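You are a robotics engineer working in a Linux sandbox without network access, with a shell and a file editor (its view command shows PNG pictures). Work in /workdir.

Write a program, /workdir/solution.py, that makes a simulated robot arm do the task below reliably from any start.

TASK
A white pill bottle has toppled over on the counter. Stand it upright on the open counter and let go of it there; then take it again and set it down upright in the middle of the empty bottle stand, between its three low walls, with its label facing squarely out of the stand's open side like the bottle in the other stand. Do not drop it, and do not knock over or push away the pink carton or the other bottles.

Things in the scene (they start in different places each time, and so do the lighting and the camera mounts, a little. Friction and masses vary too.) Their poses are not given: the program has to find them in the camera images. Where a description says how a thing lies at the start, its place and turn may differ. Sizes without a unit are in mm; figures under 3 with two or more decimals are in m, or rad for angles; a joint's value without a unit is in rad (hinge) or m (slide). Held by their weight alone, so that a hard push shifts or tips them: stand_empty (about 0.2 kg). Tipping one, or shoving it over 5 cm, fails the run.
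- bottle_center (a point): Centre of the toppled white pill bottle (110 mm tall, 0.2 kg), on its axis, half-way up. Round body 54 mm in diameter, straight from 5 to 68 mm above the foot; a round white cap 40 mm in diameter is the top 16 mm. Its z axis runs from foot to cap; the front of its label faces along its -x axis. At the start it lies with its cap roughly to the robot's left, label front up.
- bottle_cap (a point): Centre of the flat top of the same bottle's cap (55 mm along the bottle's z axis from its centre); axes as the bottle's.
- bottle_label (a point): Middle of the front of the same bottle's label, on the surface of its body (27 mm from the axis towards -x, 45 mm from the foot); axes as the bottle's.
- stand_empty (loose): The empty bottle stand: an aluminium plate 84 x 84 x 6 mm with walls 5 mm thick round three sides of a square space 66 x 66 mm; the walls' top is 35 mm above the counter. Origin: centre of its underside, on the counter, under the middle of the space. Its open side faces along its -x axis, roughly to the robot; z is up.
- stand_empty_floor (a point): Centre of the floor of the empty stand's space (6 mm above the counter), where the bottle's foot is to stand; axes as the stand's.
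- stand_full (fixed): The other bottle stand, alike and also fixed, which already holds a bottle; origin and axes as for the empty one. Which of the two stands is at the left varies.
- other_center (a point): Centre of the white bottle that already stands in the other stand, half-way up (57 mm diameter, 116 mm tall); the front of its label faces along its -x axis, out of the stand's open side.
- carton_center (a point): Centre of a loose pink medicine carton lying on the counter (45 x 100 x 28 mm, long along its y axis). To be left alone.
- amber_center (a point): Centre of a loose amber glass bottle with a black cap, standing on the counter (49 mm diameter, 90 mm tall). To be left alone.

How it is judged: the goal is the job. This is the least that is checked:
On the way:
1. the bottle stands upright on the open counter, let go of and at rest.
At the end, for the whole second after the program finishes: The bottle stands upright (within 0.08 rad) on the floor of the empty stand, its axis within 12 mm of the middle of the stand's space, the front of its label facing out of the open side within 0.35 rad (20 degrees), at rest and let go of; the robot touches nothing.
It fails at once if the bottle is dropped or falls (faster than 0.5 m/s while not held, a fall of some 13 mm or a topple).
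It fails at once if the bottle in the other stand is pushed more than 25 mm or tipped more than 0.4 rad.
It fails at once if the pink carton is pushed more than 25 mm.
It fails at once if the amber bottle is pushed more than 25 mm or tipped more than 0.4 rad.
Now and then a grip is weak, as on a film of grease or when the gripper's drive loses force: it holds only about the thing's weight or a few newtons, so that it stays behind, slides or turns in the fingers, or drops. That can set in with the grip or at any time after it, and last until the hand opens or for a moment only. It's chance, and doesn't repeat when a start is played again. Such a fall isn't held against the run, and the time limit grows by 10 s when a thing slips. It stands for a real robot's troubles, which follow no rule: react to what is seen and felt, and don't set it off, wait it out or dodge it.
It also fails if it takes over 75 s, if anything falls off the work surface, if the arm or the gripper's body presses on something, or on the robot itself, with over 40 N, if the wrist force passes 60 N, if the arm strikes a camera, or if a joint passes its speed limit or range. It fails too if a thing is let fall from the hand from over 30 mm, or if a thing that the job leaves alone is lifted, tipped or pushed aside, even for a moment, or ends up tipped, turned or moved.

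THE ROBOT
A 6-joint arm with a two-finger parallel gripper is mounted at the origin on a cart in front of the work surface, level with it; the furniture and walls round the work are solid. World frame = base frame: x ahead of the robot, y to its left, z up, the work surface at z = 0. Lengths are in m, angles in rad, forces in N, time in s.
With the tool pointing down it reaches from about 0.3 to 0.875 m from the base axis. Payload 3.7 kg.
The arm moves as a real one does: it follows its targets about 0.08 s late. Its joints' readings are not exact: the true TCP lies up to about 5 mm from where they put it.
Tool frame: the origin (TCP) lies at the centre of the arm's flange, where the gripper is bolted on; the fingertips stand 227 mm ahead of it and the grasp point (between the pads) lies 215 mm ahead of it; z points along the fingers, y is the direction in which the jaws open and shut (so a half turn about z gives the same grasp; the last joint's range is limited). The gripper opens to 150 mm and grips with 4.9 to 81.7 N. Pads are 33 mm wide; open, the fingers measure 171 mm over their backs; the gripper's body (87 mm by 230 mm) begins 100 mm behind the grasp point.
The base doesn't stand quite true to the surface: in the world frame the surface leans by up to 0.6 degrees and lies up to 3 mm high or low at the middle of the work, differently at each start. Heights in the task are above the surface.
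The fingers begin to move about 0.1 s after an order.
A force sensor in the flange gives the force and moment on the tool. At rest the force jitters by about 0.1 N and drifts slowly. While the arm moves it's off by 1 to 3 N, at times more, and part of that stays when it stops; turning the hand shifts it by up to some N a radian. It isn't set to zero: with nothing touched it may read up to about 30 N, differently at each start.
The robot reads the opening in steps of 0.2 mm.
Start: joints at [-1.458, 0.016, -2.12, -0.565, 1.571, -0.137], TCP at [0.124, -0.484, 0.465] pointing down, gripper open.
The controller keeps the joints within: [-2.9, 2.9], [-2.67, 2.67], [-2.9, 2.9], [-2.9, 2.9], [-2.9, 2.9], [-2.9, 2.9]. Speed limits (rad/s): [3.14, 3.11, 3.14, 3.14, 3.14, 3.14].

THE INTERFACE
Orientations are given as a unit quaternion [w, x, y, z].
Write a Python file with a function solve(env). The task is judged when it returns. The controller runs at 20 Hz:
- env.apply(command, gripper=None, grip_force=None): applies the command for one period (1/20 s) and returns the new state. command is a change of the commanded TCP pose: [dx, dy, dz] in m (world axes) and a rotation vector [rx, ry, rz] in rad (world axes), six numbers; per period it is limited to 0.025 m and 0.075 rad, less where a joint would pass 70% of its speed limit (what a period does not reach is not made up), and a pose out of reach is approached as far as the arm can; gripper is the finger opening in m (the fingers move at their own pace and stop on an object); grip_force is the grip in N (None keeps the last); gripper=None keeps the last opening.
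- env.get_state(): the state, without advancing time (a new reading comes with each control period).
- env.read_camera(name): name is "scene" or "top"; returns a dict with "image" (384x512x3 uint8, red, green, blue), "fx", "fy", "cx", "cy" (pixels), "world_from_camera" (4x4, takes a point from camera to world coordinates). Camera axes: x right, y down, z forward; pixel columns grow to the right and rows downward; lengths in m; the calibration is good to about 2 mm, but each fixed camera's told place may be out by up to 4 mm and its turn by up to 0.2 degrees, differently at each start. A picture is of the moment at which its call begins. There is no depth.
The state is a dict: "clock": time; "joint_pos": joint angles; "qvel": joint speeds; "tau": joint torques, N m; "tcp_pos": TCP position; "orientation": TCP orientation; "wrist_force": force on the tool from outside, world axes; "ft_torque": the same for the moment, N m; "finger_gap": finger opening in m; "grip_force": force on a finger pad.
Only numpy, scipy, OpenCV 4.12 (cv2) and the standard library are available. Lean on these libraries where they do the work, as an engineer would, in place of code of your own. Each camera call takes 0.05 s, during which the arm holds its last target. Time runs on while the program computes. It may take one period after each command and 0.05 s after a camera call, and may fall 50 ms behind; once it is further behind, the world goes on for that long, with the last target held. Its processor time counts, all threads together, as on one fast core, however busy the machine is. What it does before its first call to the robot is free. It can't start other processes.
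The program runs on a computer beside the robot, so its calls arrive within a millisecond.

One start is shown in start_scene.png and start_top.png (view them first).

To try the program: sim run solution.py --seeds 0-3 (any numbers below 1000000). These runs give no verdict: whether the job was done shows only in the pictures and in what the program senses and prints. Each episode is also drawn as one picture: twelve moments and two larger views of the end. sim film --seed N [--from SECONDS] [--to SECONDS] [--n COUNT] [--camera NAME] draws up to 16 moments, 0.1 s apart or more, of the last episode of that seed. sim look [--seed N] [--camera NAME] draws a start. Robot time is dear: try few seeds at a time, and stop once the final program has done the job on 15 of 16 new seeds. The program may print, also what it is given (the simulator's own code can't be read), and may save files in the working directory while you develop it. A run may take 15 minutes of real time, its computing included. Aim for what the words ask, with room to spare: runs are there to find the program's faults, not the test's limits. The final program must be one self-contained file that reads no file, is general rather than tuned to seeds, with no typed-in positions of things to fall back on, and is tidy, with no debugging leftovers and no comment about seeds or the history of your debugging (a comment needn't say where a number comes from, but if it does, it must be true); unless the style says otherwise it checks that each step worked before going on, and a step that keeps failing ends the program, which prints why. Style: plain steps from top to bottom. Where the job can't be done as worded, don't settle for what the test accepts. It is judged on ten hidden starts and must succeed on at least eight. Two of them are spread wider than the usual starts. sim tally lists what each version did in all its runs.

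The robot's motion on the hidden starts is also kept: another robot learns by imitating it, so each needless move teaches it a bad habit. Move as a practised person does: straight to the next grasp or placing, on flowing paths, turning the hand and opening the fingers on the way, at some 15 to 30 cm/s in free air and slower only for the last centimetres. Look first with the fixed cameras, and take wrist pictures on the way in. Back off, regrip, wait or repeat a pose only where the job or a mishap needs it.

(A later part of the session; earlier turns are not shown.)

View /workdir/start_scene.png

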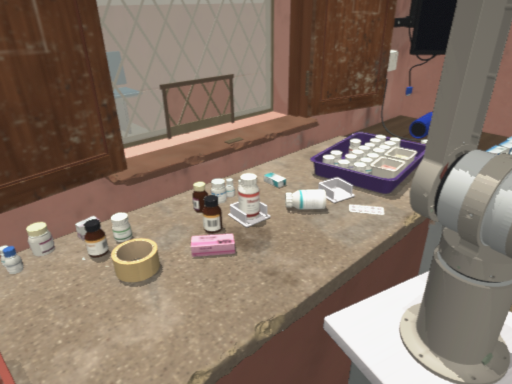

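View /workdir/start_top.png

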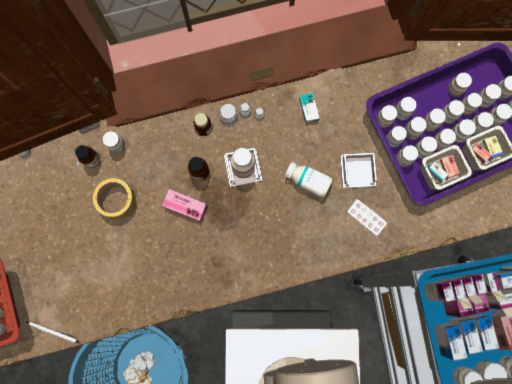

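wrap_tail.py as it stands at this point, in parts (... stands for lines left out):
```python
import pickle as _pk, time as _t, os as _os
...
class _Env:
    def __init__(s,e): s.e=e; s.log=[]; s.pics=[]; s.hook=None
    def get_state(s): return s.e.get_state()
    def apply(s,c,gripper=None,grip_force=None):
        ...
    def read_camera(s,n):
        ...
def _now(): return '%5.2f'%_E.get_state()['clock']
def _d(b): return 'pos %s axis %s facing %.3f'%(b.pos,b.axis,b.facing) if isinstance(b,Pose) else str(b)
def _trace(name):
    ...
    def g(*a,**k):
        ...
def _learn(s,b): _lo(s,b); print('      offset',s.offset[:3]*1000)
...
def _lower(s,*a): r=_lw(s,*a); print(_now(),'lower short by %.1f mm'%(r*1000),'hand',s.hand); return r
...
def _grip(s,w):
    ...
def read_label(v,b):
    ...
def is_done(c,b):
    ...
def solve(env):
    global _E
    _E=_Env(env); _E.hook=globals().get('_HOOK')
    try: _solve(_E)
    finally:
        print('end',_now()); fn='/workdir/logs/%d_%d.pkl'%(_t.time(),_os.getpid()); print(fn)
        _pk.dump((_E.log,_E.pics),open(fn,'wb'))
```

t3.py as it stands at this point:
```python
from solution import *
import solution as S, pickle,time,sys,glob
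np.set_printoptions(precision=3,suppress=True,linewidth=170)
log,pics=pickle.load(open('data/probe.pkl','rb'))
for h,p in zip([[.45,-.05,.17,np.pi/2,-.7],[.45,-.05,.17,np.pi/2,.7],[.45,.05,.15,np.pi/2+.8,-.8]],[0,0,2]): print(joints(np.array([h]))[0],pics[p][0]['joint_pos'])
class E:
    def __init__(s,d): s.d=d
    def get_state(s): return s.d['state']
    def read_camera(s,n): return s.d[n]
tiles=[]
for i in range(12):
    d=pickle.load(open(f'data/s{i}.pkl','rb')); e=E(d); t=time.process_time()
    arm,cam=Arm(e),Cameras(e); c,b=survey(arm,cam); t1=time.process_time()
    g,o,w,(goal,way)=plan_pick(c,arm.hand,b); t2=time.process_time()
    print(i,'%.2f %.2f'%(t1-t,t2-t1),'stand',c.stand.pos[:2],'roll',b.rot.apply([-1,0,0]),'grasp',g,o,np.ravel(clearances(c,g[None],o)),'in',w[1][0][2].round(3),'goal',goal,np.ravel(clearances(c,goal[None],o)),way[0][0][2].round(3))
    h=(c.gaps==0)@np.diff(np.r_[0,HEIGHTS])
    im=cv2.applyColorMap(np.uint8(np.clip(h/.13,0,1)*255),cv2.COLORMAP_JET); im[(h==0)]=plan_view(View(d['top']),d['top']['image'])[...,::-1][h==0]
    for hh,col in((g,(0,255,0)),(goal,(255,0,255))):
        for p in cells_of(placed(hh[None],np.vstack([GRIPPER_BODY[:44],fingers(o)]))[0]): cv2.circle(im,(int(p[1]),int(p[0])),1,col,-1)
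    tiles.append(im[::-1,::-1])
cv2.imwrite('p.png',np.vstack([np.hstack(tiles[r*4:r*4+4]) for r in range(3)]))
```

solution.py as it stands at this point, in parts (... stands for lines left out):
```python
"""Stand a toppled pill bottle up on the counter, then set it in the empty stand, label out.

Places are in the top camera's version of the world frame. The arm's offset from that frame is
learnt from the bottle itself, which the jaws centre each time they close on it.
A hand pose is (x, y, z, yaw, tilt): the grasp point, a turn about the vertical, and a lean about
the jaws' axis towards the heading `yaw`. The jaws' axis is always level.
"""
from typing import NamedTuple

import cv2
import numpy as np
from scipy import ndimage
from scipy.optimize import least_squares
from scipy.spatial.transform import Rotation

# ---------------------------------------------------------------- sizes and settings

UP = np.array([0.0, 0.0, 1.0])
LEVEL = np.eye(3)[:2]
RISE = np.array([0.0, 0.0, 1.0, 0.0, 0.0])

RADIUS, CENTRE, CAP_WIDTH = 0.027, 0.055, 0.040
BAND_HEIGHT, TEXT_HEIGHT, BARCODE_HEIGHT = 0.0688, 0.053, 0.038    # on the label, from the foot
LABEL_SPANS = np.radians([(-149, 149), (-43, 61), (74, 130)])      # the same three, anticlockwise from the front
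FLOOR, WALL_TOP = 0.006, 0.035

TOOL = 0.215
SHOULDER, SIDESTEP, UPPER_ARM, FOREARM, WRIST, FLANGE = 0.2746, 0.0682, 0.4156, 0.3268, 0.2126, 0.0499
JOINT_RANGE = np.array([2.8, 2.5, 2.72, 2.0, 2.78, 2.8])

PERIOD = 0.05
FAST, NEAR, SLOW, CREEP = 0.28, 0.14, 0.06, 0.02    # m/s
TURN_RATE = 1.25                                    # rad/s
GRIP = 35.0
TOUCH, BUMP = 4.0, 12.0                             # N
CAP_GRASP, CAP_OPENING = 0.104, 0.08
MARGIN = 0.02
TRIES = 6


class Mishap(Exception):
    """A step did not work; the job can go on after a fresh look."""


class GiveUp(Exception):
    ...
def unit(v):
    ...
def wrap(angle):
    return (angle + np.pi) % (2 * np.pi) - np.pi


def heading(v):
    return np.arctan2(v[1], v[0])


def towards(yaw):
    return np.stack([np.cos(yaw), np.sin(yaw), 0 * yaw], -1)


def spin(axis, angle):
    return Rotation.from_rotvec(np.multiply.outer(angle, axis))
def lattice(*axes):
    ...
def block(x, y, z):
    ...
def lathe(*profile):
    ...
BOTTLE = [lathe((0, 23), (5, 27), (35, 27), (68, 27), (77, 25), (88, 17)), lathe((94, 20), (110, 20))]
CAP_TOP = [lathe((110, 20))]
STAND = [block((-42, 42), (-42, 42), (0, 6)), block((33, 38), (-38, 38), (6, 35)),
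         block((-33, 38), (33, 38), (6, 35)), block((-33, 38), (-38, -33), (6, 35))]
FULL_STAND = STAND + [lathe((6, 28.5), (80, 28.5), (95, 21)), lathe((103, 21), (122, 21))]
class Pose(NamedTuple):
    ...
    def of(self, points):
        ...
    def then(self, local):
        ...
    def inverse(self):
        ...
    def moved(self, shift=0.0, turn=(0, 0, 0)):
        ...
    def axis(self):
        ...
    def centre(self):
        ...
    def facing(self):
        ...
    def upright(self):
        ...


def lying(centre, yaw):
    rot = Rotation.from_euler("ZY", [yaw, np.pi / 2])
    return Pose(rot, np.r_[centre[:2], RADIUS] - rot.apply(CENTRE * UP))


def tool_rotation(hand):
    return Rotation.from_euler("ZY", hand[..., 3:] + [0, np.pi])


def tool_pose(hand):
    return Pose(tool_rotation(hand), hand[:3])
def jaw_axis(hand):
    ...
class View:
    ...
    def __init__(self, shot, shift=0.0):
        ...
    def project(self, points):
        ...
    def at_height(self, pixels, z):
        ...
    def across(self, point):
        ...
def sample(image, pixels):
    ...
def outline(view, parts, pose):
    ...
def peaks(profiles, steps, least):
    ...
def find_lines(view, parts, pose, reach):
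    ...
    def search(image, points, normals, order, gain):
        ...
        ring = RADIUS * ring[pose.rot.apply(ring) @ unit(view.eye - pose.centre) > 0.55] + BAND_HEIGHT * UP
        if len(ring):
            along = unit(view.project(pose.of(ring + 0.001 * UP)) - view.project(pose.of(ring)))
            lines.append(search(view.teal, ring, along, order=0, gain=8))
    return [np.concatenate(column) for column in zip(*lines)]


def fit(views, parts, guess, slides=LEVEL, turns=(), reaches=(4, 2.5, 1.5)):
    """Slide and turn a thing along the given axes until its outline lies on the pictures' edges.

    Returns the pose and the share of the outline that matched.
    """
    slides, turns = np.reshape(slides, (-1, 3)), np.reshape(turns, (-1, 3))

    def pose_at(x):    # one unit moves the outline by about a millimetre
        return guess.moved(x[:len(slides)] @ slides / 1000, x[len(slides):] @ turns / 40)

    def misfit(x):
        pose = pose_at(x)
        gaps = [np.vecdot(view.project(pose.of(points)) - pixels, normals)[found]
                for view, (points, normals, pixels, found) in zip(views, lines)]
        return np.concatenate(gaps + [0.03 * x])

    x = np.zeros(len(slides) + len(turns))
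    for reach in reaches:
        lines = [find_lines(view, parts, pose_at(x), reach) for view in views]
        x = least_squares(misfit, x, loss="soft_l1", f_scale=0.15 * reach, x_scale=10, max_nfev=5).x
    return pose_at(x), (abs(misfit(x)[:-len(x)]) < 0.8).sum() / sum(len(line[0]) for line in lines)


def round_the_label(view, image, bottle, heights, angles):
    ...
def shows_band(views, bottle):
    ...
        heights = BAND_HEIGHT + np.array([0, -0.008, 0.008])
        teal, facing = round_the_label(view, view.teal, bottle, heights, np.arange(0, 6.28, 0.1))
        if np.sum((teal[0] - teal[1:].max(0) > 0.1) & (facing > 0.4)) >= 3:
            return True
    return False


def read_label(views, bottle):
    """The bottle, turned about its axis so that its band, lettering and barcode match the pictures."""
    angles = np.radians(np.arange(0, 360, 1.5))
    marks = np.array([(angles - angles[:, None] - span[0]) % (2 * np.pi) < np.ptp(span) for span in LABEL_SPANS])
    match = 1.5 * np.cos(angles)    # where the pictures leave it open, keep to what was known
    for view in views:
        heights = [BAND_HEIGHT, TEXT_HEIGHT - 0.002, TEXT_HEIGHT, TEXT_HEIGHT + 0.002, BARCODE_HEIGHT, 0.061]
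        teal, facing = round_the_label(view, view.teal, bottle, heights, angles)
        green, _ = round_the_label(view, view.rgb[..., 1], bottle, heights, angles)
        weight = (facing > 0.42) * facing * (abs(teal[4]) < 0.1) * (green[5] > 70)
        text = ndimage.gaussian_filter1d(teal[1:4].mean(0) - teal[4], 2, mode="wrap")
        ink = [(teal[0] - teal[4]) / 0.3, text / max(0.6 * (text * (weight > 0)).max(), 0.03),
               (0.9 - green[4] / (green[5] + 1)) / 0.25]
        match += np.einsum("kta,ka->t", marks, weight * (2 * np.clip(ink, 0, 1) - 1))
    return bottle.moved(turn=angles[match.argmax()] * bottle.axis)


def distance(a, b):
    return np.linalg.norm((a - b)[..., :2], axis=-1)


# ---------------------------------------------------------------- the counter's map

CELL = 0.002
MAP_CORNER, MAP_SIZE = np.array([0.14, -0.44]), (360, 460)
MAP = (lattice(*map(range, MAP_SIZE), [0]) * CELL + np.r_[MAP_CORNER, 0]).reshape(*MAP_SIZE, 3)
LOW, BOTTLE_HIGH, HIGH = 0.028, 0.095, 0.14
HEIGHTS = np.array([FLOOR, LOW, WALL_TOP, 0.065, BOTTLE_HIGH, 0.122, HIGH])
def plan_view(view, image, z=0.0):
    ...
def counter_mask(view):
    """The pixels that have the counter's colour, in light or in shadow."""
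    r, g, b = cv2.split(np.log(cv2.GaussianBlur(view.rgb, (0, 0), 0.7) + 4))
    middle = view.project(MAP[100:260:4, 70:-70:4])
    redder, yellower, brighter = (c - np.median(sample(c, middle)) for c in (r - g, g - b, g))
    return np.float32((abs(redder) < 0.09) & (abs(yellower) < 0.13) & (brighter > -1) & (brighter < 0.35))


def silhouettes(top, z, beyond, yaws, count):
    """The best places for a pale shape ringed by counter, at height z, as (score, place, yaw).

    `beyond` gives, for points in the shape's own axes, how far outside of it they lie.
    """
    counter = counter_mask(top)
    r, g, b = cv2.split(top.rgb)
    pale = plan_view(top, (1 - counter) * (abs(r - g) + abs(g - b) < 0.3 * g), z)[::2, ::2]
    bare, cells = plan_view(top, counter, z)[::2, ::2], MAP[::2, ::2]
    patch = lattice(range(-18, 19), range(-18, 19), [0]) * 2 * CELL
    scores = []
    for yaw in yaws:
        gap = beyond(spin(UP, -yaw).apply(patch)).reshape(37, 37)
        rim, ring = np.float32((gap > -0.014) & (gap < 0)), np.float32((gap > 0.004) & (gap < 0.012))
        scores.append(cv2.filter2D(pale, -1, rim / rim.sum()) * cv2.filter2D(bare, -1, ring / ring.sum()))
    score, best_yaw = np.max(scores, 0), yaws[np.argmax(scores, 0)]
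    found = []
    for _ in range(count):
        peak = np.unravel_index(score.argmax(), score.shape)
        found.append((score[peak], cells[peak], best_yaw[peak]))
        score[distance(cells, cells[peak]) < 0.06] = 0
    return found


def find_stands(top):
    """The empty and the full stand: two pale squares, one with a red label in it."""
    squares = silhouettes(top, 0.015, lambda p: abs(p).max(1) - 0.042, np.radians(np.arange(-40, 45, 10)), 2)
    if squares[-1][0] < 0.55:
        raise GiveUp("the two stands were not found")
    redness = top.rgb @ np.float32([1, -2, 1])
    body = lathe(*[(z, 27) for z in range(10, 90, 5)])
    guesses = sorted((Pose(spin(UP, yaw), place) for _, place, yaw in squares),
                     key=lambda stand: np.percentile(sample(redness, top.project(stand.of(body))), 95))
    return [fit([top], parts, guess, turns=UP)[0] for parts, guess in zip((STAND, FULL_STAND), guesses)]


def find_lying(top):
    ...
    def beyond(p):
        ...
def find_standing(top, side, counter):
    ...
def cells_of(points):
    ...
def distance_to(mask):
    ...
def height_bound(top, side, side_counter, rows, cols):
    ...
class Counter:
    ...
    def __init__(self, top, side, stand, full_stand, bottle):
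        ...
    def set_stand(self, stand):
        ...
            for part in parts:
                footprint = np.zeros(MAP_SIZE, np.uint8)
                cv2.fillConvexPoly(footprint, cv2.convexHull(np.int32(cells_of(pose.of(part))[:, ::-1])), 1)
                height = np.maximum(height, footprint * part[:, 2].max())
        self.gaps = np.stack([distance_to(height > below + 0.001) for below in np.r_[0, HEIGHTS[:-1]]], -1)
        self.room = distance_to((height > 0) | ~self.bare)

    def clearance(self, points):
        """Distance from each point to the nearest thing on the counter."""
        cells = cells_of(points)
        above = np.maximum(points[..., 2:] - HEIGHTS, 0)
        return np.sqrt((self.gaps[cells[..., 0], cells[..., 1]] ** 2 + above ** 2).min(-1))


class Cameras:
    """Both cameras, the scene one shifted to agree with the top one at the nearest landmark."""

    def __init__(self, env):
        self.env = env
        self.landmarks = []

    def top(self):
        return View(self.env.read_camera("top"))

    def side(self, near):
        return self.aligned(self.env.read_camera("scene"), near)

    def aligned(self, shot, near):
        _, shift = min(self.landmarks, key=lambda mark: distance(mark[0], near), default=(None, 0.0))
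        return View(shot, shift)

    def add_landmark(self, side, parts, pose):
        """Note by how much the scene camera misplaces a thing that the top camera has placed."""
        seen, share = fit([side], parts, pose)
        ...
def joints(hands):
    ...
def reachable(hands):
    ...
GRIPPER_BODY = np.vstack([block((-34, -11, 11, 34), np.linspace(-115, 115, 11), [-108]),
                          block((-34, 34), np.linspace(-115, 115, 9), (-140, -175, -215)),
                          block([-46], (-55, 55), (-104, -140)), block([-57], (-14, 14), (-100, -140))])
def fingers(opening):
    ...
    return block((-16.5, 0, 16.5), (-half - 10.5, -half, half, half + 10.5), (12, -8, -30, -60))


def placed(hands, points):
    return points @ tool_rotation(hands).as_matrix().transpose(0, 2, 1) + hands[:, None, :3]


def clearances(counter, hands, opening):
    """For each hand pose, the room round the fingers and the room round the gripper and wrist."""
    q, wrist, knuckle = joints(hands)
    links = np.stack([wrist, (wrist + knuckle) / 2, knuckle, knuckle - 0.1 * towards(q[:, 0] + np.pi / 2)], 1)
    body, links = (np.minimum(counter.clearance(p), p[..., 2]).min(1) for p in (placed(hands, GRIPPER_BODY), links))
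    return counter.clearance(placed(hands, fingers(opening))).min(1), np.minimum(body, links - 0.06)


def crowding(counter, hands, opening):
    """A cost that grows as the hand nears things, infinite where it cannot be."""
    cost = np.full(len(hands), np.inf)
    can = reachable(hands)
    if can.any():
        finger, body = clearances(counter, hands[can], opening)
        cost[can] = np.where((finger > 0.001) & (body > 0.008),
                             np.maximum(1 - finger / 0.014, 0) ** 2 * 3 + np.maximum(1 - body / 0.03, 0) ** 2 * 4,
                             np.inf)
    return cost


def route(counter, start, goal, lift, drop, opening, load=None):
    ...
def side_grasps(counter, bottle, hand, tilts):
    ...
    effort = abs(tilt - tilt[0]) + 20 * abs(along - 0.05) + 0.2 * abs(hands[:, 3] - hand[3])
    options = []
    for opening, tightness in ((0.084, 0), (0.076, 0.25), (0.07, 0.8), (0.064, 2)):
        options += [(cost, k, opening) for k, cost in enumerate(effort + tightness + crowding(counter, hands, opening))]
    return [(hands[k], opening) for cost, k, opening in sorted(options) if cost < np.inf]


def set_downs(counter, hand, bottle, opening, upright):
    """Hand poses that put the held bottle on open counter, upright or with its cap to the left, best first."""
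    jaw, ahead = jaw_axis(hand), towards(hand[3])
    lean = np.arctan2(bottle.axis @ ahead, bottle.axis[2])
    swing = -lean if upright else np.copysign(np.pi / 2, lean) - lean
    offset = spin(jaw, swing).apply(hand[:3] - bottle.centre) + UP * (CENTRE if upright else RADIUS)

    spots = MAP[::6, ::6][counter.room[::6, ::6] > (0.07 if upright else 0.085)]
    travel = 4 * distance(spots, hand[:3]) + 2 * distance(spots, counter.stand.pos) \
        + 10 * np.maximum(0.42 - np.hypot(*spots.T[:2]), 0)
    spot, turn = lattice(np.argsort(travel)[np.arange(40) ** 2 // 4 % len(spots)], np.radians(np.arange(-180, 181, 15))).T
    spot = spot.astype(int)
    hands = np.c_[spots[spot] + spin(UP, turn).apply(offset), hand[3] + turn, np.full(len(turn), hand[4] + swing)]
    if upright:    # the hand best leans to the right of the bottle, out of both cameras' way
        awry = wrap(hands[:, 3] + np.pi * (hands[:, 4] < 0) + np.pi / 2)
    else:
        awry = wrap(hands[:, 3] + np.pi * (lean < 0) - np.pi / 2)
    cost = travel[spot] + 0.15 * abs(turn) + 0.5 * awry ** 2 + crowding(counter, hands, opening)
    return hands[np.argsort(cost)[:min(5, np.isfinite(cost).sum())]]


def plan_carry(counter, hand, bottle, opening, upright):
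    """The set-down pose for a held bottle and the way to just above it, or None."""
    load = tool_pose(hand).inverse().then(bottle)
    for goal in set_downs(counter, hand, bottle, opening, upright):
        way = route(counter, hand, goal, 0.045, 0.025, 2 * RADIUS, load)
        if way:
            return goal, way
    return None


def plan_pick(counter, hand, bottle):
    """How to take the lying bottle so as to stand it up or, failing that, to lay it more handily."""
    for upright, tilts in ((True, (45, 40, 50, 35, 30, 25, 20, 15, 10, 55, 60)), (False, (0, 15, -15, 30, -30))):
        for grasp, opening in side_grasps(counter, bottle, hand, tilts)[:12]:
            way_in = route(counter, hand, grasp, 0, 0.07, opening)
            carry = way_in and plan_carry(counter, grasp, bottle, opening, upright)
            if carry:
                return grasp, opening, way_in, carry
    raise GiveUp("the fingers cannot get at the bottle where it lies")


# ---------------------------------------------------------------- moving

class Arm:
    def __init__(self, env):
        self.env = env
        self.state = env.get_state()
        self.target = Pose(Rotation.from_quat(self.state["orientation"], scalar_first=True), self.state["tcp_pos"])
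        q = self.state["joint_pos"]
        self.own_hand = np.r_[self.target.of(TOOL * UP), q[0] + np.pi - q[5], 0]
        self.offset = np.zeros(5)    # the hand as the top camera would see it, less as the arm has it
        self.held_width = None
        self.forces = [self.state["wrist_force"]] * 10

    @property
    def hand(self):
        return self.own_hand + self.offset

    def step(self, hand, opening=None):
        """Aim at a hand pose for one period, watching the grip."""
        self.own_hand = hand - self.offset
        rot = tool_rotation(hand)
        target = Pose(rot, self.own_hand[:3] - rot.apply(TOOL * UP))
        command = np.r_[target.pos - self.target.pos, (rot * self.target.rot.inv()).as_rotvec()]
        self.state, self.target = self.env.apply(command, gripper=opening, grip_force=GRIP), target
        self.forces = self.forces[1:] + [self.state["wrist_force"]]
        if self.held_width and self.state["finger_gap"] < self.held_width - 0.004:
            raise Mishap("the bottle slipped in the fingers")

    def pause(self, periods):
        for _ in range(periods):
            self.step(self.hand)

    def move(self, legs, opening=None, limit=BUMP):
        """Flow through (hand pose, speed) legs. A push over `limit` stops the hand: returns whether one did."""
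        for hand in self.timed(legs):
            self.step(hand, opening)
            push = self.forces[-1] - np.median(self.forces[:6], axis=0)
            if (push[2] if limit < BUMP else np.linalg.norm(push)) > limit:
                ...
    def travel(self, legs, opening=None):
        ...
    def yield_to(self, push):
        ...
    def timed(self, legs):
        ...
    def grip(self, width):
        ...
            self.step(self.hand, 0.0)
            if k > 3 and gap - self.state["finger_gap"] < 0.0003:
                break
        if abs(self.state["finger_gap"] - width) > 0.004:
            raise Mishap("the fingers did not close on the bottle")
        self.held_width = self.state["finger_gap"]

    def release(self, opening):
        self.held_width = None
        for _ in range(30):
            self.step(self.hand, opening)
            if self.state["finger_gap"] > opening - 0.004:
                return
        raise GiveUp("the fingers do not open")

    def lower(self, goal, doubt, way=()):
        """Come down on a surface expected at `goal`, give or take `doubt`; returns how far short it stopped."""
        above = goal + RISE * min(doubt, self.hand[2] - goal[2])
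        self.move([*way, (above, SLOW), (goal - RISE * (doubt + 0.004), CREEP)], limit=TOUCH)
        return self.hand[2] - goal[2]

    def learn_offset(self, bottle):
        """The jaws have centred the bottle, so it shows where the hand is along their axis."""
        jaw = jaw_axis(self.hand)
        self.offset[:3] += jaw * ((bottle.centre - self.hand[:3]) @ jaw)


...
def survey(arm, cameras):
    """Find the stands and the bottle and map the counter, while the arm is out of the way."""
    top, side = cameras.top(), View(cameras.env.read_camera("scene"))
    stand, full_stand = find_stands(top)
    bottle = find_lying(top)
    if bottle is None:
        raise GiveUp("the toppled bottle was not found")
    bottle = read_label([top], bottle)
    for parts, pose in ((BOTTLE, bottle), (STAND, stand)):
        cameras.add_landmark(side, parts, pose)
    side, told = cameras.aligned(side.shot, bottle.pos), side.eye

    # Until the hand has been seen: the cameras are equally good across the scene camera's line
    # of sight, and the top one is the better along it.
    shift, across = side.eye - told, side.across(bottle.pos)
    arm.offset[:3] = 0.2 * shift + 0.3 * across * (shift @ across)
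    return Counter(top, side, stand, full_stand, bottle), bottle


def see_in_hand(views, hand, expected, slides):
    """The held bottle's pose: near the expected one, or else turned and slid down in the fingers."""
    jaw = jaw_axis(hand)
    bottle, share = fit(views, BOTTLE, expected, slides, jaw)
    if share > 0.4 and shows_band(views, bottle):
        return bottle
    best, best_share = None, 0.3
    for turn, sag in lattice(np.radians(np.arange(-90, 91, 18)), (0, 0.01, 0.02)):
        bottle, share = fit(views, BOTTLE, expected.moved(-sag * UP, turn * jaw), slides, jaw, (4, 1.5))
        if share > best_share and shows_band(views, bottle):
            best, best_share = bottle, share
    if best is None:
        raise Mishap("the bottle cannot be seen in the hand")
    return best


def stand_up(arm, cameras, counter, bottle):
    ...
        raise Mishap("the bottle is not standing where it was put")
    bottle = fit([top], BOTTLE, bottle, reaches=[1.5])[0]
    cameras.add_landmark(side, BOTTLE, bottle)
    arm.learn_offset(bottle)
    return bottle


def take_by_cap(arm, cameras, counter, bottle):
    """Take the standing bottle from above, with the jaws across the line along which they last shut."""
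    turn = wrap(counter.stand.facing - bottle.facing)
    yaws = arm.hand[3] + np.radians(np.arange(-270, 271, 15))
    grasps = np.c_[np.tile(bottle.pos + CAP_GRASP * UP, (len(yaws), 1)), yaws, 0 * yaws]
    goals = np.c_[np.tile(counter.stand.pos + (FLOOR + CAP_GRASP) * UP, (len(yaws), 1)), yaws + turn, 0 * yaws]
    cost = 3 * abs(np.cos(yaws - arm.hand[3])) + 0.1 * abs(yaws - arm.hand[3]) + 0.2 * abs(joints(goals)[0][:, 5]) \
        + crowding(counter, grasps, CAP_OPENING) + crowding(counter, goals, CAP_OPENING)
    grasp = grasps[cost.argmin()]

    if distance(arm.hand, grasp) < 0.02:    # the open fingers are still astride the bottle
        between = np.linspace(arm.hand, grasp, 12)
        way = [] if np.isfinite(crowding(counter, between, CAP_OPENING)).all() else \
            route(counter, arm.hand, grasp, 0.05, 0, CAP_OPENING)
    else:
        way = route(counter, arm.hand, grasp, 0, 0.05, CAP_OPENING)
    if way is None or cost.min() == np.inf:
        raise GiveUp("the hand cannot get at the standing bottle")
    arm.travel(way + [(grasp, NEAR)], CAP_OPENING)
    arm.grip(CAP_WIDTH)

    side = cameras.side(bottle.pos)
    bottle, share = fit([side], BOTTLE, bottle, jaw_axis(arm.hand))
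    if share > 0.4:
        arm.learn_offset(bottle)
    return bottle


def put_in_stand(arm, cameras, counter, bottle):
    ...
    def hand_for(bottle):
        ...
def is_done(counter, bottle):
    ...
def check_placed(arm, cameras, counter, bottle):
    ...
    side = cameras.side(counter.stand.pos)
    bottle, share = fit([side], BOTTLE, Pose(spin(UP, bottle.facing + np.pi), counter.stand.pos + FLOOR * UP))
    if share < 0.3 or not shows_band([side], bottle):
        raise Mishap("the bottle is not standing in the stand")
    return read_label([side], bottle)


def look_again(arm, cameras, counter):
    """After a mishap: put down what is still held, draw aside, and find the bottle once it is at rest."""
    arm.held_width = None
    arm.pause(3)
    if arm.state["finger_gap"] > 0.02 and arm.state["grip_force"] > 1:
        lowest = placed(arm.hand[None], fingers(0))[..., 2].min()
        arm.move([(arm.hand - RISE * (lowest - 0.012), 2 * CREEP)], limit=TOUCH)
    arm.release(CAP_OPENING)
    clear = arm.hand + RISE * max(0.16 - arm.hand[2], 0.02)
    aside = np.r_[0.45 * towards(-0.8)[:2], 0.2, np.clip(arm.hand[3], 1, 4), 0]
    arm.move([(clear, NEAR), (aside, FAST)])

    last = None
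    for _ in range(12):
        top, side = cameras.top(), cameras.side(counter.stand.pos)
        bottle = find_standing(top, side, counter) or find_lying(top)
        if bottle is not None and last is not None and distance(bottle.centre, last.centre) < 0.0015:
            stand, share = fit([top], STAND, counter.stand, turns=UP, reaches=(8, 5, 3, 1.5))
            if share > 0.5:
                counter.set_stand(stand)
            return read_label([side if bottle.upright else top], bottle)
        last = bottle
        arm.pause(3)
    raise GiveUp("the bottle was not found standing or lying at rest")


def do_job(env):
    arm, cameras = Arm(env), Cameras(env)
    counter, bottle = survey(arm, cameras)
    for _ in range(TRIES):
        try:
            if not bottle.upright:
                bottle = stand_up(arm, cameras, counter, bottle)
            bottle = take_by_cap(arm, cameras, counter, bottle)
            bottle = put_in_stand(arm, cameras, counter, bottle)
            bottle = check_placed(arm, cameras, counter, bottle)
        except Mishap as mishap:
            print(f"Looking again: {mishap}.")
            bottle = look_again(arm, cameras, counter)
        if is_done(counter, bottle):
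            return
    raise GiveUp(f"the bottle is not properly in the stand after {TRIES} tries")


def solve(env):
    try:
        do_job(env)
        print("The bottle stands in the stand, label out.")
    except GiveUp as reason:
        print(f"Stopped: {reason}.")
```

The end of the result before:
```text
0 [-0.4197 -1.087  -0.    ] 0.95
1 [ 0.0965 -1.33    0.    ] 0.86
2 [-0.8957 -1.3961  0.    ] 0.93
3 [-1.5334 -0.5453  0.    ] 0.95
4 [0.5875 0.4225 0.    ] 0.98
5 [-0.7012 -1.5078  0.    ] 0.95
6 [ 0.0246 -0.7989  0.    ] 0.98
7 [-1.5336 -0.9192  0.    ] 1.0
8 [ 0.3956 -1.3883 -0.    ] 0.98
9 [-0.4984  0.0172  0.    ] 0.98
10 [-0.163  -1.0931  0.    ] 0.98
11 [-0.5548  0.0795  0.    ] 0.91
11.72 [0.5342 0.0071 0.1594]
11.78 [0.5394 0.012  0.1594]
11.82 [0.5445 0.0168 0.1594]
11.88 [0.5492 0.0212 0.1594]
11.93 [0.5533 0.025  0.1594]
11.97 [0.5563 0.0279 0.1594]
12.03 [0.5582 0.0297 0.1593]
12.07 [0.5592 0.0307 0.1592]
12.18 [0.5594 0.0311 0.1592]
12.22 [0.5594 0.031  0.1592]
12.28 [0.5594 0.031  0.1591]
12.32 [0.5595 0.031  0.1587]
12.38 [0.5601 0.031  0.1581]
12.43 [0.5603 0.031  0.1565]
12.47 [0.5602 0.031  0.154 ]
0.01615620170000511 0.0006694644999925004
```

```bash
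cd /workdir; cat > ed.py <<'E'
s=open('/workdir/solution.py').read()
def sub(a,b,new):
    global s
    i=s.index(a); j=s.index(b,i); s=s[:i]+new+s[j:]
def rep(a,b):
    global s
    assert a in s,a
    s=s.replace(a,b)
def save(): open('/workdir/solution.py','w').write(s)
E
python3 - <<'E'
exec(open('/workdir/ed.py').read())
rep('''Places are in the top camera's version of the world frame. The arm's offset from that frame is
learnt from the bottle itself, which the jaws centre each time they close on it.
''','''Places are in the top camera's version of the world frame. The arm is a few millimetres off that
frame, so the hand leans aside when it carries the bottle, and the cameras guide it down.
''')
rep("FAST, NEAR, SLOW, CREEP = 0.28, 0.14, 0.06, 0.02    # m/s","FAST, NEAR, SLOW, CREEP = 0.28, 0.16, 0.045, 0.02   # m/s")
rep("GRIP = 35.0\nTOUCH, BUMP = 4.0, 12.0                             # N\nCAP_GRASP, CAP_OPENING = 0.104, 0.08\nMARGIN = 0.02\n",
"GRIP, TOUCH, BUMP = 25.0, 4.0, 12.0                 # N\nOPENING = 0.084\nMARGIN = 0.02                                       # room kept when passing over things\n")
rep("CAP_OPENING","OPENING")
# fit takes (view, parts) pairs
rep("def fit(views, parts, guess,","def fit(sights, guess,")
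rep("    Returns the pose and the share","    `sights` pairs each view with the parts to look for in it. Returns the pose and the share")
rep("the share of the outline that matched.\n","the share\n    of the outline that matched.\n")
rep("for view, (points, normals, pixels, found) in zip(views, lines)]","for (view, _), (points, normals, pixels, found) in zip(sights, lines)]")
rep("pose_at(x), reach) for view in views]","pose_at(x), reach) for view, parts in sights]")
import re
s=re.sub(r"fit\(\[(top|side)\], (\w+),",r"fit([(\1, \2)],",s)
rep('''    pale = plan_view(top, (1 - counter) * (abs(r - g) + abs(g - b) < 0.3 * g), z)[::2, ::2]
    bare, cells = plan_view(top, counter, z)[::2, ::2], MAP[::2, ::2]
''','''    pale = (1 - counter) * (abs(r - g) + abs(g - b) < 0.3 * g)
    pale, bare = (np.pad(plan_view(top, mask, z)[::2, ::2], 18) for mask in (pale, counter))
    cells = MAP[::2, ::2]
''')
rep("scores.append(cv2.filter2D(pale, -1, rim / rim.sum()) * cv2.filter2D(bare, -1, ring / ring.sum()))",
"scores.append(cv2.matchTemplate(pale, rim / rim.sum(), cv2.TM_CCORR)\n                      * cv2.matchTemplate(bare, ring / ring.sum(), cv2.TM_CCORR))")
sub("def read_label","def silhouettes",'''def read_label(view, bottle):
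    """The bottle, turned about its axis so that its band, lettering and barcode match the picture."""
    seen, _ = fit([(view, BOTTLE)], bottle, unit(np.cross(bottle.axis, view.eye - bottle.centre)), reaches=[2])
    angles = np.radians(np.arange(0, 360, 1.5))
    heights = [BAND_HEIGHT, TEXT_HEIGHT - 0.002, TEXT_HEIGHT, TEXT_HEIGHT + 0.002, BARCODE_HEIGHT, 0.061]
    teal, facing = round_the_label(view, view.teal, seen, heights, angles)
    green, _ = round_the_label(view, view.rgb[..., 1], seen, heights, angles)
    weight = (facing > 0.42) * facing * (abs(teal[4]) < 0.1) * (green[5] > 70)
    text = ndimage.gaussian_filter1d(teal[1:4].mean(0) - teal[4], 2, mode="wrap")
    ink = [(teal[0] - teal[4]) / 0.3, text / max(0.6 * (text * (weight > 0)).max(), 0.03),
           (0.9 - green[4] / (green[5] + 1)) / 0.25]
    marks = np.array([(angles - angles[:, None] - span[0]) % (2 * np.pi) < np.ptp(span) for span in LABEL_SPANS])
    match = np.einsum("kta,ka->t", marks, weight * (2 * np.clip(ink, 0, 1) - 1))
    match += 1.5 * np.cos(angles)    # where the picture leaves it open, keep to what was known
    return bottle.moved(turn=angles[match.argmax()] * bottle.axis)


''')
rep("read_label([top], bottle)","read_label(top, bottle)")
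rep("read_label([side if bottle.upright else top], bottle)","read_label(side if bottle.upright else top, bottle)")
rep('''def tool_rotation(''','''def standing(place, facing):
    return Pose(spin(UP, facing + np.pi), place)


def tool_rotation(''')
sub("def clearances","def crowding",'''def wrist_points(hands):
    """Centres of balls of WRIST_RADIUS that cover the wrist."""
    q, wrist, knuckle = joints(hands)
    return np.stack([wrist, (wrist + knuckle) / 2, knuckle, knuckle - 0.1 * towards(q[:, 0] + np.pi / 2)], 1)


def clearances(counter, hands, opening):
    """For each hand pose, the room round the fingers and the room round the gripper and wrist."""
    body, wrist = (np.minimum(counter.clearance(points), points[..., 2]).min(1)
                   for points in (placed(hands, GRIPPER_BODY), wrist_points(hands)))
    return counter.clearance(placed(hands, fingers(opening))).min(1), np.minimum(body, wrist - WRIST_RADIUS)


def hiding(hands, point, eye):
    """A cost that grows as the gripper or wrist nears a camera's line of sight to a point."""
    body, wrist = (np.linalg.norm(np.cross(points - point, unit(eye - point)), axis=-1).min(1)
                   for points in (placed(hands, GRIPPER_BODY), wrist_points(hands)))
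    return np.clip(1 - np.minimum(body, wrist - WRIST_RADIUS) / 0.035, 0, 1) ** 2


''')
rep("JOINT_RANGE =","WRIST_RADIUS = 0.06\nJOINT_RANGE =")
rep("def set_downs(counter, hand, bottle, opening, upright)","def set_downs(counter, hand, bottle, upright)")
rep("0.5 * awry ** 2 + crowding(counter, hands, opening)","0.5 * awry ** 2 + crowding(counter, hands, OPENING)")
rep("def plan_carry(counter, hand, bottle, opening, upright)","def plan_carry(counter, hand, bottle, upright)")
rep("set_downs(counter, hand, bottle, opening, upright)","set_downs(counter, hand, bottle, upright)")
rep("plan_carry(counter, grasp, bottle, opening, upright)","plan_carry(counter, grasp, bottle, upright)")
rep('''where it lies")

''','''where it lies")


def into_stand(stand, hands, bottle):
    """The hand poses that put an upright bottle, held from these poses, in the stand with its label out."""
    turn = wrap(stand.facing - bottle.facing)
    return np.c_[stand.pos + FLOOR * UP + spin(UP, turn).apply(hands[:, :3] - bottle.pos), hands[:, 3:] + [turn, 0]]


def plan_cap_grasp(counter, hand, bottle, eyes):
    """A grasp on the standing bottle's cap that leaves it in both cameras' sight over the stand, and the way there."""
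    turn, tilt = np.radians(lattice(np.arange(-270, 271, 15), (-45, -38, -30, 30, 38, 45)).T)
    grasps = np.c_[np.zeros((len(turn), 3)), hand[3] + turn, tilt]
    corner = placed(grasps, block((-16.5, 16.5), [0], [12]))
    corner = corner[np.arange(len(turn)), corner[..., 2].argmin(1)]
    grasps[:, :3] = bottle.pos + NECK * UP - corner    # the pads' lowest corner goes to the neck
    goals = into_stand(counter.stand, grasps, bottle)
    hover, foot = goals + HOVER * RISE, counter.stand.pos + (FLOOR + HOVER) * UP
    cost = (0.3 * abs(turn) + 0.3 * abs(tilt - hand[4]) + 2 * np.maximum(abs(joints(goals)[0][:, 5]) - 2.2, 0)
            + 5 * hiding(hover, foot + 2 * CENTRE * UP, eyes["top"]) + 5 * hiding(hover, foot + CENTRE * UP, eyes["scene"])
            + crowding(counter, grasps, OPENING) + crowding(counter, goals, OPENING))
    for k in np.argsort(cost)[:min(12, np.isfinite(cost).sum())]:
        if distance(hand, bottle.pos) > 0.02:
            way = route(counter, hand, grasps[k], 0, 0.05, OPENING)
        elif np.isfinite(crowding(counter, np.linspace(hand, grasps[k], 15), OPENING)).all():
            way = []    # the open fingers are still astride the bottle and can swing round it
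        else:
            way = route(counter, hand, grasps[k], 0.07, 0, OPENING)
        if way is not None and plan_delivery(counter, grasps[k], bottle):
            return grasps[k], way
    raise GiveUp("the hand cannot get at the standing bottle")


def plan_delivery(counter, hand, bottle):
    """The way for a bottle held by its cap to just above the stand, or None."""
    goal = into_stand(counter.stand, hand[None], bottle)[0]
    load = tool_pose(hand).inverse().then(bottle)
    way = route(counter, hand, goal, FLOOR + HOVER - bottle.pos[2], HOVER, CAP_WIDTH, load)
    return way and way + [(goal + HOVER * RISE, NEAR)]

''')
rep("TRIES = 6","HOVER = WALL_TOP - FLOOR + MARGIN                   # above its place in the stand\nTRIES = 6")
rep("RADIUS, CENTRE, CAP_WIDTH = 0.027, 0.055, 0.040","RADIUS, CENTRE, NECK, CAP_WIDTH = 0.027, 0.055, 0.090, 0.040")
sub("class Cameras","    def aligned",'''class Cameras:
    """Both cameras, the scene one shifted to agree with the top one at the nearest landmark."""

    def __init__(self, env):
        self.env = env
        self.landmarks = []
        self.eyes = {}

    def look(self, near):
        side, top = self.aligned(self.env.read_camera("scene"), near), View(self.env.read_camera("top"))
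        self.eyes = {"top": top.eye, "scene": side.eye}
        return top, side

''')
rep('top, side = cameras.top(), View(cameras.env.read_camera("scene"))','top, side = cameras.look(arm.hand[:3])')
rep('top, side = cameras.top(), cameras.side(counter.stand.pos)','top, side = cameras.look(counter.stand.pos)')
rep("    for parts, pose in ((BOTTLE, bottle), (STAND, stand)):\n        cameras.add_landmark(side, parts, pose)\n    side, told = cameras.aligned(side.shot, bottle.pos), side.eye\n",
"    for parts, pose in ((BOTTLE, bottle), (STAND, stand)):\n        cameras.add_landmark(side, parts, pose)\n")
rep("shift, across = side.eye - told, side.across(bottle.pos)","shift, across = cameras.aligned(side.shot, bottle.pos).eye - side.eye, side.across(bottle.pos)")
sub("def see_in_hand","def look_again",'''def see_in_hand(sights, hand, expected):
    """The held bottle's pose: near the expected one, or else turned and slid down in the fingers."""
    jaw, views = jaw_axis(hand), [view for view, _ in sights]
    bottle, share = fit(sights, expected, np.eye(3), jaw, (5, 2.5, 1.5))
    if share > 0.45 and shows_band(views, bottle):
        return bottle
    best, best_share = None, 0.3
    for turn, sag in lattice(np.radians(np.arange(-90, 91, 18)), (0, 0.012, 0.024)):
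        bottle, share = fit(sights, expected.moved(-sag * UP, turn * jaw), np.eye(3), jaw, (4, 1.5))
        if share > best_share and shows_band(views, bottle):
            best, best_share = bottle, share
    if best is None:
        raise Mishap("the bottle cannot be seen in the hand")
    return best


def see_standing(top, side, expected):
    """The bottle standing near where it was let go."""
    bottle, share = fit([(top, CAP_TOP)], expected)
    if share < 0.45:    # the cap is hidden or in deep shadow
        bottle, share = fit([(top, BOTTLE), (side, BOTTLE)], expected)
    if share < 0.3 or not shows_band([side], bottle):
        raise Mishap("the bottle is not standing where it was put")
    return bottle


def pick_up(arm, counter, bottle):
    """Take the lying bottle across its body; returns the plan for setting it down."""
    grasp, opening, way, carry = plan_pick(counter, arm.hand, bottle)
    tight = clearances(counter, grasp[None], opening)[0][0] < 0.014 or opening < OPENING
    arm.travel(way + [(grasp + (0.05 if tight else 0.012) * RISE, NEAR), (grasp, SLOW)], opening)
    arm.grip(2 * RADIUS)
    return carry


def stand_up(arm, cameras, counter, bottle):
    """Take the lying bottle, turn it upright, set it on open counter and let go."""
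    goal, way = pick_up(arm, counter, bottle)
    for _ in range(3):
        load = tool_pose(arm.hand).inverse().then(bottle)
        arm.travel(way + [(goal + 0.025 * RISE, NEAR)])
        expected = tool_pose(arm.hand).then(load)
        top, side = cameras.look(expected.pos)
        bottle = see_in_hand([(top, BOTTLE), (side, BOTTLE)], arm.hand, expected)
        if bottle.axis @ expected.axis > np.cos(0.12):
            break
        print("The bottle has turned in the fingers; levelling it.")
        carry = plan_carry(counter, arm.hand, bottle, True) or plan_carry(counter, arm.hand, bottle, False)
        if carry is None:
            raise Mishap("the bottle cannot be levelled")
        goal, way = carry
    else:
        raise Mishap("the bottle keeps turning in the fingers")

    arm.lower(arm.hand - RISE * bottle.of(np.vstack(BOTTLE))[:, 2].min())
    arm.release()
    if not bottle.upright:
        raise Mishap("the bottle had to be laid down again")
    top, side = cameras.look(bottle.pos)
    bottle = see_standing(top, side, standing(bottle.centre * [1, 1, 0], bottle.facing))
    arm.learn_offset(bottle)
    return bottle


def take_by_cap(arm, cameras, counter, bottle):
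    grasp, way = plan_cap_grasp(counter, arm.hand, bottle, cameras.eyes)
    arm.travel(way + [(grasp, NEAR)], OPENING)
    arm.grip(CAP_WIDTH)


def put_in_stand(arm, cameras, counter, bottle):
    """Carry the held bottle over the stand, square it up there by sight, set it down and let go."""
    load = tool_pose(arm.hand).inverse().then(bottle)
    way = plan_delivery(counter, arm.hand, bottle)
    if way is None:
        raise Mishap("there is no clear way to the stand")
    for _ in range(4):
        arm.travel(way)
        top, side = cameras.look(counter.stand.pos)
        bottle = see_in_hand([(top, CAP_TOP), (side, BOTTLE)], arm.hand, tool_pose(arm.hand).then(load))
        bottle = read_label(side, bottle)
        lean = np.arcsin(bottle.axis @ towards(arm.hand[3]))
        if abs(lean) < 0.05:
            bottle, lean = standing(bottle.centre - CENTRE * UP, bottle.facing), 0.0
        seen, share = fit([(top, CAP_TOP)], bottle, reaches=(2.5, 1.5))
        bottle = seen if share > 0.45 else bottle
        load = tool_pose(arm.hand).inverse().then(bottle)

        level = arm.hand - [0, 0, 0, 0, lean]
        goal = into_stand(counter.stand, level[None], tool_pose(level).then(load))[0]
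        if crowding(counter, goal[None], OPENING)[0] == np.inf:    # the rest of the turn needs a fresh grasp
            goal = np.r_[level[:3] + counter.stand.pos + FLOOR * UP - tool_pose(level).then(load).pos, level[3:]]
        way = [(goal + HOVER * RISE, NEAR)]
        if np.linalg.norm(goal[3:] - arm.hand[3:]) > 0.3:
            continue
        if arm.lower(goal, [(goal + (HOVER - 0.012) * RISE, NEAR / 2)]) < 0.012:
            arm.release()
            return standing(counter.stand.pos + FLOOR * UP, tool_pose(arm.hand).then(load).facing)
        print("The bottle met a wall of the stand; lining it up again.")
        counter.find_stand_again(cameras.look(counter.stand.pos)[0])
    raise Mishap("the bottle would not go into the stand")


def check_placed(arm, cameras, counter, bottle):
    """Draw the hand back and see how the bottle stands."""
    arm.travel([(arm.hand + np.r_[0.06 * unit(UP - tool_pose(arm.hand).axis), 0, 0], NEAR)])
    top, side = cameras.look(counter.stand.pos)
    counter.find_stand_again(top)
    return read_label(side, see_standing(top, side, bottle))


def is_done(counter, bottle):
    return (bottle.upright and distance(bottle.pos, counter.stand.pos) < 0.009
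            and abs(wrap(bottle.facing - counter.stand.facing)) < 0.2)


''')
rep("            bottle = take_by_cap(","            take_by_cap(")
rep('''            stand, share = fit([(top, STAND)], counter.stand, turns=UP, reaches=(8, 5, 3, 1.5))
            if share > 0.5:
                counter.set_stand(stand)
''','''            counter.find_stand_again(top)
''')
rep('''    def clearance(self''','''    def find_stand_again(self, top):
        """The empty stand is loose: follow it if it has been nudged."""
        stand, share = fit([(top, STAND)], self.stand, turns=UP, reaches=(6, 3, 1.5))
        if share > 0.55 and (distance(stand.pos, self.stand.pos) > 0.002 or abs(wrap(stand.facing - self.stand.facing)) > 0.04):
            self.set_stand(stand)

    def clearance(self''')
rep("def release(self, opening):","def release(self):")
rep("self.step(self.hand, opening)\n            if self.state[\"finger_gap\"] > opening - 0.004","self.step(self.hand, OPENING)\n            if self.state[\"finger_gap\"] > OPENING - 0.008")
rep("arm.release(OPENING)","arm.release()")
sub("    def lower(","    def learn_offset",'''    def lower(self, goal, way=()):
        """Come down until the load touches a surface expected at `goal`; returns how far short it stopped."""
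        above = goal + RISE * min(0.006, self.hand[2] - goal[2])
        self.move([*way, (above, SLOW), (goal - 0.009 * RISE, CREEP)], limit=TOUCH)
        return self.hand[2] - goal[2]

''')
save()
w=open('/workdir/wrap_tail.py').read()
w=w.replace("def solve(env):",'''_fit=fit
_last=[0]
def fit(*a,**k):
    r=_fit(*a,**k)
    if getattr(_E,'stage','') in ('see_in_hand','check_placed') and len(k)+len(a)>0: _sh.append(round(float(r[1]),2))
    return r
_sh=[]
def solve(env):''').replace("print('end',_now())","print('end',_now(),'shares',_sh[:20])")
open('/workdir/wrap_tail.py','w').write(w)
E
cat > t3.py <<'E'
from solution import *
import solution as S, pickle,time,sys,glob
np.set_printoptions(precision=3,suppress=True,linewidth=200)
class E:
    def __init__(s,d): s.d=d
    def get_state(s): return s.d['state']
    def read_camera(s,n): return s.d[n]
for i in range(12):
    d=pickle.load(open(f'data/s{i}.pkl','rb')); e=E(d); t=time.process_time()
    arm,cam=Arm(e),Cameras(e); c,b=survey(arm,cam); t1=time.process_time()
    g,o,w,(goal,way)=plan_pick(c,arm.hand,b); t2=time.process_time()
    b2=tool_pose(goal).then(tool_pose(g).inverse().then(b))
    g2,w2=plan_cap_grasp(c,goal,b2,cam.eyes); t3=time.process_time(); f=into_stand(c.stand,g2[None],b2); w3=plan_delivery(c,g2,b2)
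    print(i,'%.2f %.2f %.2f'%(t1-t,t2-t1,t3-t2),'grasp',g[3:],'goal',goal,'cap',g2[2:],len(w2),'final',f[0],np.ravel(clearances(c,f,.084)),hiding(f+HOVER*RISE,c.stand.pos+.165*UP,cam.eyes['top']),w3[0][0][2]-g2[2])
E
OMP_NUM_THREADS=1 OPENBLAS_NUM_THREADS=1 python3 t3.py
```

```text
Traceback (most recent call last):
  File "/workdir/t3.py", line 10, in <module>
    arm,cam=Arm(e),Cameras(e); c,b=survey(arm,cam); t1=time.process_time()
                                   ~~~~~~^^^^^^^^^
  File "/workdir/solution.py", line 747, in survey
    stand, full_stand = find_stands(top)
                        ~~~~~~~~~~~^^^^^
  File "/workdir/solution.py", line 322, in find_stands
    squares = silhouettes(top, 0.015, lambda p: abs(p).max(1) - 0.042, np.radians(np.arange(-40, 45, 10)), 2)
  File "/workdir/solution.py", line 299, in silhouettes
    counter = counter_mask(top)
              ^^^^^^^^^^^^
NameError: name 'counter_mask' is not defined
```

```bash
cd /workdir; python3 - <<'E'
exec(open('/workdir/ed.py').read())
o=open('dev2.py').read()
d=o[o.index("def distance(a, b)"):o.index("# ---------------------------------------------------------------- the counter's map")]
m=o[o.index("# ---------------------------------------------------------------- the counter's map"):o.index("def find_stands")]
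rep("def silhouettes",m+"def silhouettes")
rep("def towards(",d+"def towards(")
save()
E
OMP_NUM_THREADS=1 OPENBLAS_NUM_THREADS=1 python3 t3.py
```

```text
Traceback (most recent call last):
  File "/workdir/t3.py", line 13, in <module>
    g2,w2=plan_cap_grasp(c,goal,b2,cam.eyes); t3=time.process_time(); f=into_stand(c.stand,g2[None],b2); w3=plan_delivery(c,g2,b2)
          ~~~~~~~~~~~~~~^^^^^^^^^^^^^^^^^^^^
  File "/workdir/solution.py", line 652, in plan_cap_grasp
    if distance(hand, bottle.pos) > 0.02:
       ~~~~~~~~^^^^^^^^^^^^^^^^^^
  File "/workdir/solution.py", line 65, in distance
    return np.linalg.norm((a - b)[..., :2], axis=-1)
                           ~~^~~
ValueError: operands could not be broadcast together with shapes (5,) (3,)
```

```bash
cd /workdir; sed -i 's/np.linalg.norm((a - b)\[..., :2\], axis=-1)/np.linalg.norm(a[..., :2] - b[..., :2], axis=-1)/' solution.py; OMP_NUM_THREADS=1 OPENBLAS_NUM_THREADS=1 python3 t3.py
```

```text
0 0.40 0.05 0.02 grasp [1.319 0.785] goal [ 0.463 -0.059  0.05   1.319 -0.785] cap [ 0.11   2.89  -0.785] 2 final [ 0.565  0.034  0.116  1.499 -0.785] [0.061 0.049] [0.002] 0.05500000000000002
1 0.41 0.13 0.02 grasp [1.887 0.611] goal [ 0.415  0.037  0.05   1.363 -0.96 ] cap [ 0.11   3.196 -0.785] 0 final [ 0.583  0.05   0.116  1.552 -0.785] [0.038 0.059] [0.003] 0.05500000000000002
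2 0.41 0.06 0.02 grasp [1.778 0.785] goal [ 0.477  0.085  0.05   1.778 -0.785] cap [ 0.11   3.872 -0.785] 0 final [ 0.596  0.069  0.116  1.619 -0.785] [0.027 0.071] [0.002] 0.05500000000000002
3 0.38 0.05 0.02 grasp [1.469 0.785] goal [ 0.463 -0.047  0.05   1.207 -0.785] cap [ 0.11   3.302 -0.785] 2 final [ 0.588  0.078  0.116  1.709 -0.785] [0.031 0.061] [0.] 0.05500000000000002
4 0.38 0.06 0.02 grasp [1.53  0.785] goal [ 0.45  -0.059  0.05   1.006 -0.785] cap [ 0.11   3.362 -0.785] 2 final [ 0.575  0.133  0.116  1.918 -0.785] [0.024 0.038] [0.] 0.05499999999999999
5 0.38 0.05 0.03 grasp [1.356 0.785] goal [ 0.417  0.097  0.05   1.88  -0.785] cap [ 0.11   3.189 -0.785] 0 final [ 0.509 -0.176  0.116  0.769 -0.785] [0.022 0.028] [0.011] 0.14500000000000002
6 0.39 0.15 0.02 grasp [1.89  0.611] goal [ 0.416  0.097  0.05   1.628 -0.96 ] cap [ 0.11   3.199 -0.785] 2 final [ 0.5   -0.081  0.116  1.288 -0.785] [0.061 0.046] [0.] 0.05499999999999999
7 0.39 0.05 0.02 grasp [1.385 0.698] goal [ 0.451  0.085  0.05   1.385 -0.873] cap [ 0.11   2.956 -0.785] 0 final [ 0.578  0.061  0.116  1.555 -0.785] [0.045 0.071] [0.004] 0.05500000000000001
8 0.38 0.03 0.02 grasp [2.119 0.175] goal [ 0.417  0.121  0.042  1.857 -1.396] cap [ 0.11   3.166 -0.785] 2 final [ 0.581 -0.139  0.116  0.992 -0.785] [0.027 0.028] [0.] 0.05500000000000008
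9 0.39 0.16 0.02 grasp [1.922 0.611] goal [ 0.391  0.013  0.05   1.399 -0.96 ] cap [ 0.11   2.184 -0.785] 2 final [ 0.525 -0.177  0.116  0.803 -0.785] [0.019 0.028] [0.003] 0.05500000000000001
10 0.39 0.04 0.02 grasp [1.388 0.349] goal [ 0.439 -0.011  0.05   1.388 -1.222] cap [ 0.11   3.482 -0.785] 2 final [ 0.491  0.138  0.116  2.082 -0.785] [0.043 0.083] [0.002] 0.05499999999999999
11 0.42 0.05 0.02 grasp [1.152 0.175] goal [ 0.297  0.301  0.042  1.937 -1.396] cap [ 0.11   3.508 -0.785] 2 final [ 0.553 -0.054  0.116  1.141 -0.785] [0.061 0.044] [0.007] 0.05500000000000005
```

```bash
cd /workdir; cat > t9.py <<'E'
from solution import *
import pickle,glob
log,pics=pickle.load(open('data/probe.pkl','rb'))
d=pickle.load(open('data/s4.pkl','rb'))
def crop(v,x0,y0,w,h,f):
    im=cv2.resize(v['image'][y0:y0+h,x0:x0+w],None,fx=f,fy=f,interpolation=cv2.INTER_CUBIC); return im
A=crop(d['top'],342,234,170,150,5); B=crop(d['scene'],412,80,100,150,5); C=crop(pics[2][2],412,80,100,150,5)
cv2.imwrite('p.png',np.hstack([A,B,C])[...,::-1])
E
python3 t9.py
```

View /workdir/p.png

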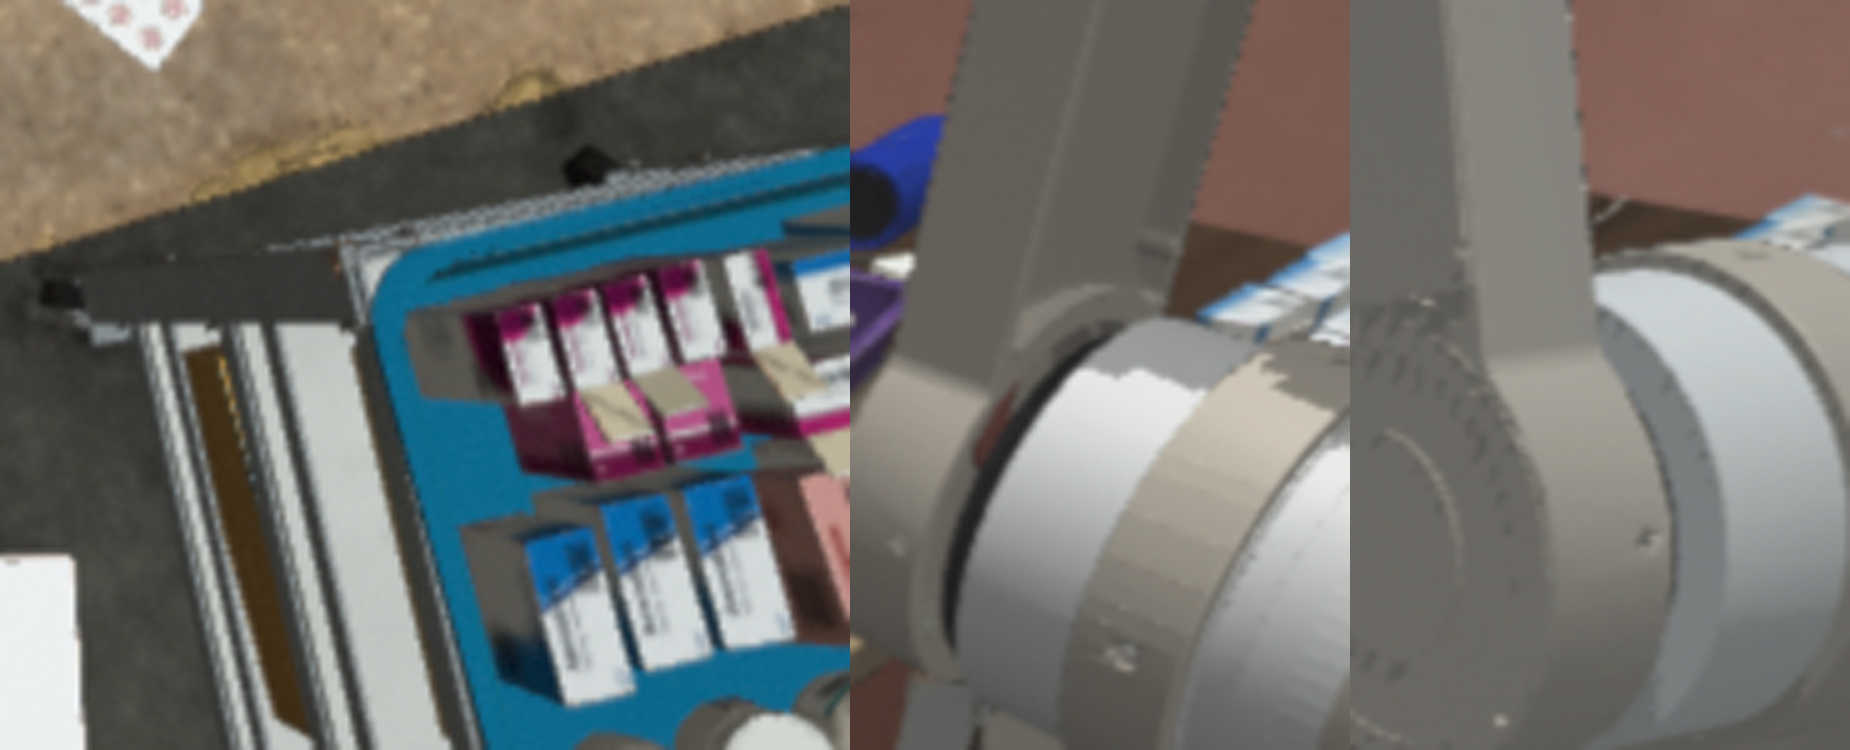

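```bash
cd /workdir; cat > t9.py <<'E'
from solution import *
import pickle
np.set_printoptions(precision=3,suppress=True)
d=pickle.load(open('data/s4.pkl','rb')); t,s=View(d['top']),View(d['scene'])
for name,tp in (('far row',(342+792/5,234+265/5)),('near row',(342+528/5,234+545/5))):
    r=[(np.linalg.norm(t.at_height(np.array([tp]),z)-s.at_height(np.array([(482,143)]),z)),z) for z in np.arange(-.2,.4,.002)]
    e,z=min(r); print(name,e,z,t.at_height(np.array([tp]),z))
# parallax over starts: height at which the top pictures agree best, after aligning on the blister pack
V=[View(pickle.load(open(f'data/s{i}.pkl','rb'))['top']) for i in range(12)]
def patch(v,c,z,h=.04):
    g=lattice(np.arange(-h,h,.001),np.arange(-h,h,.001),[0]); p=V[0].at_height(V[0].project(np.array([c])),z)[0]
    return sample(v.rgb[...,1],v.project(g+p)).reshape(int(np.sqrt(len(g))),-1).astype('f4')
def shifts(c,z):
    a=patch(V[0],c,z,.03); o=[]
    for v in V:
        m=cv2.matchTemplate(patch(v,c,z,.05),a,cv2.TM_CCOEFF_NORMED); o.append(np.unravel_index(m.argmax(),m.shape))
    return np.array(o)
ref=shifts([.42,-.19,0],0)
for n,c in (('pink boxes',[.23,-.39,0]),('blue boxes',[.14,-.40,0]),('tray corner',[.28,-.33,0]),('purple tray bottles',[.63,-.29,0])):
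    print(n,[(round(z,2),round(float(np.abs(shifts(c,z)-ref).mean()),1)) for z in np.arange(-.1,.31,.05).tolist()])
E
python3 t9.py
```

```text
far row 0.0048818382911295114 0.18800000000000033 [[ 0.267 -0.429  0.188]]
near row 0.027693816432040583 0.24200000000000038 [[ 0.164 -0.291  0.242]]
pink boxes [(-0.1, 3.0), (-0.05, 2.6), (0.0, 2.0), (0.05, 1.5), (0.1, 1.1), (0.15, 0.8), (0.2, 0.9), (0.25, 1.2), (0.3, 1.5)]
blue boxes [(-0.1, 2.5), (-0.05, 2.1), (0.0, 1.6), (0.05, 1.2), (0.1, 1.0), (0.15, 0.9), (0.2, 1.1), (0.25, 1.5), (0.3, 2.0)]
tray corner [(-0.1, 1.4), (-0.05, 1.0), (0.0, 0.7), (0.05, 0.7), (0.1, 0.8), (0.15, 1.2), (0.2, 1.8), (0.25, 2.0), (0.3, 2.5)]
purple tray bottles [(-0.1, 1.8), (-0.05, 1.4), (0.0, 0.9), (0.05, 0.6), (0.1, 0.6), (0.15, 0.8), (0.2, 1.3), (0.25, 1.7), (0.3, 2.2)]
```

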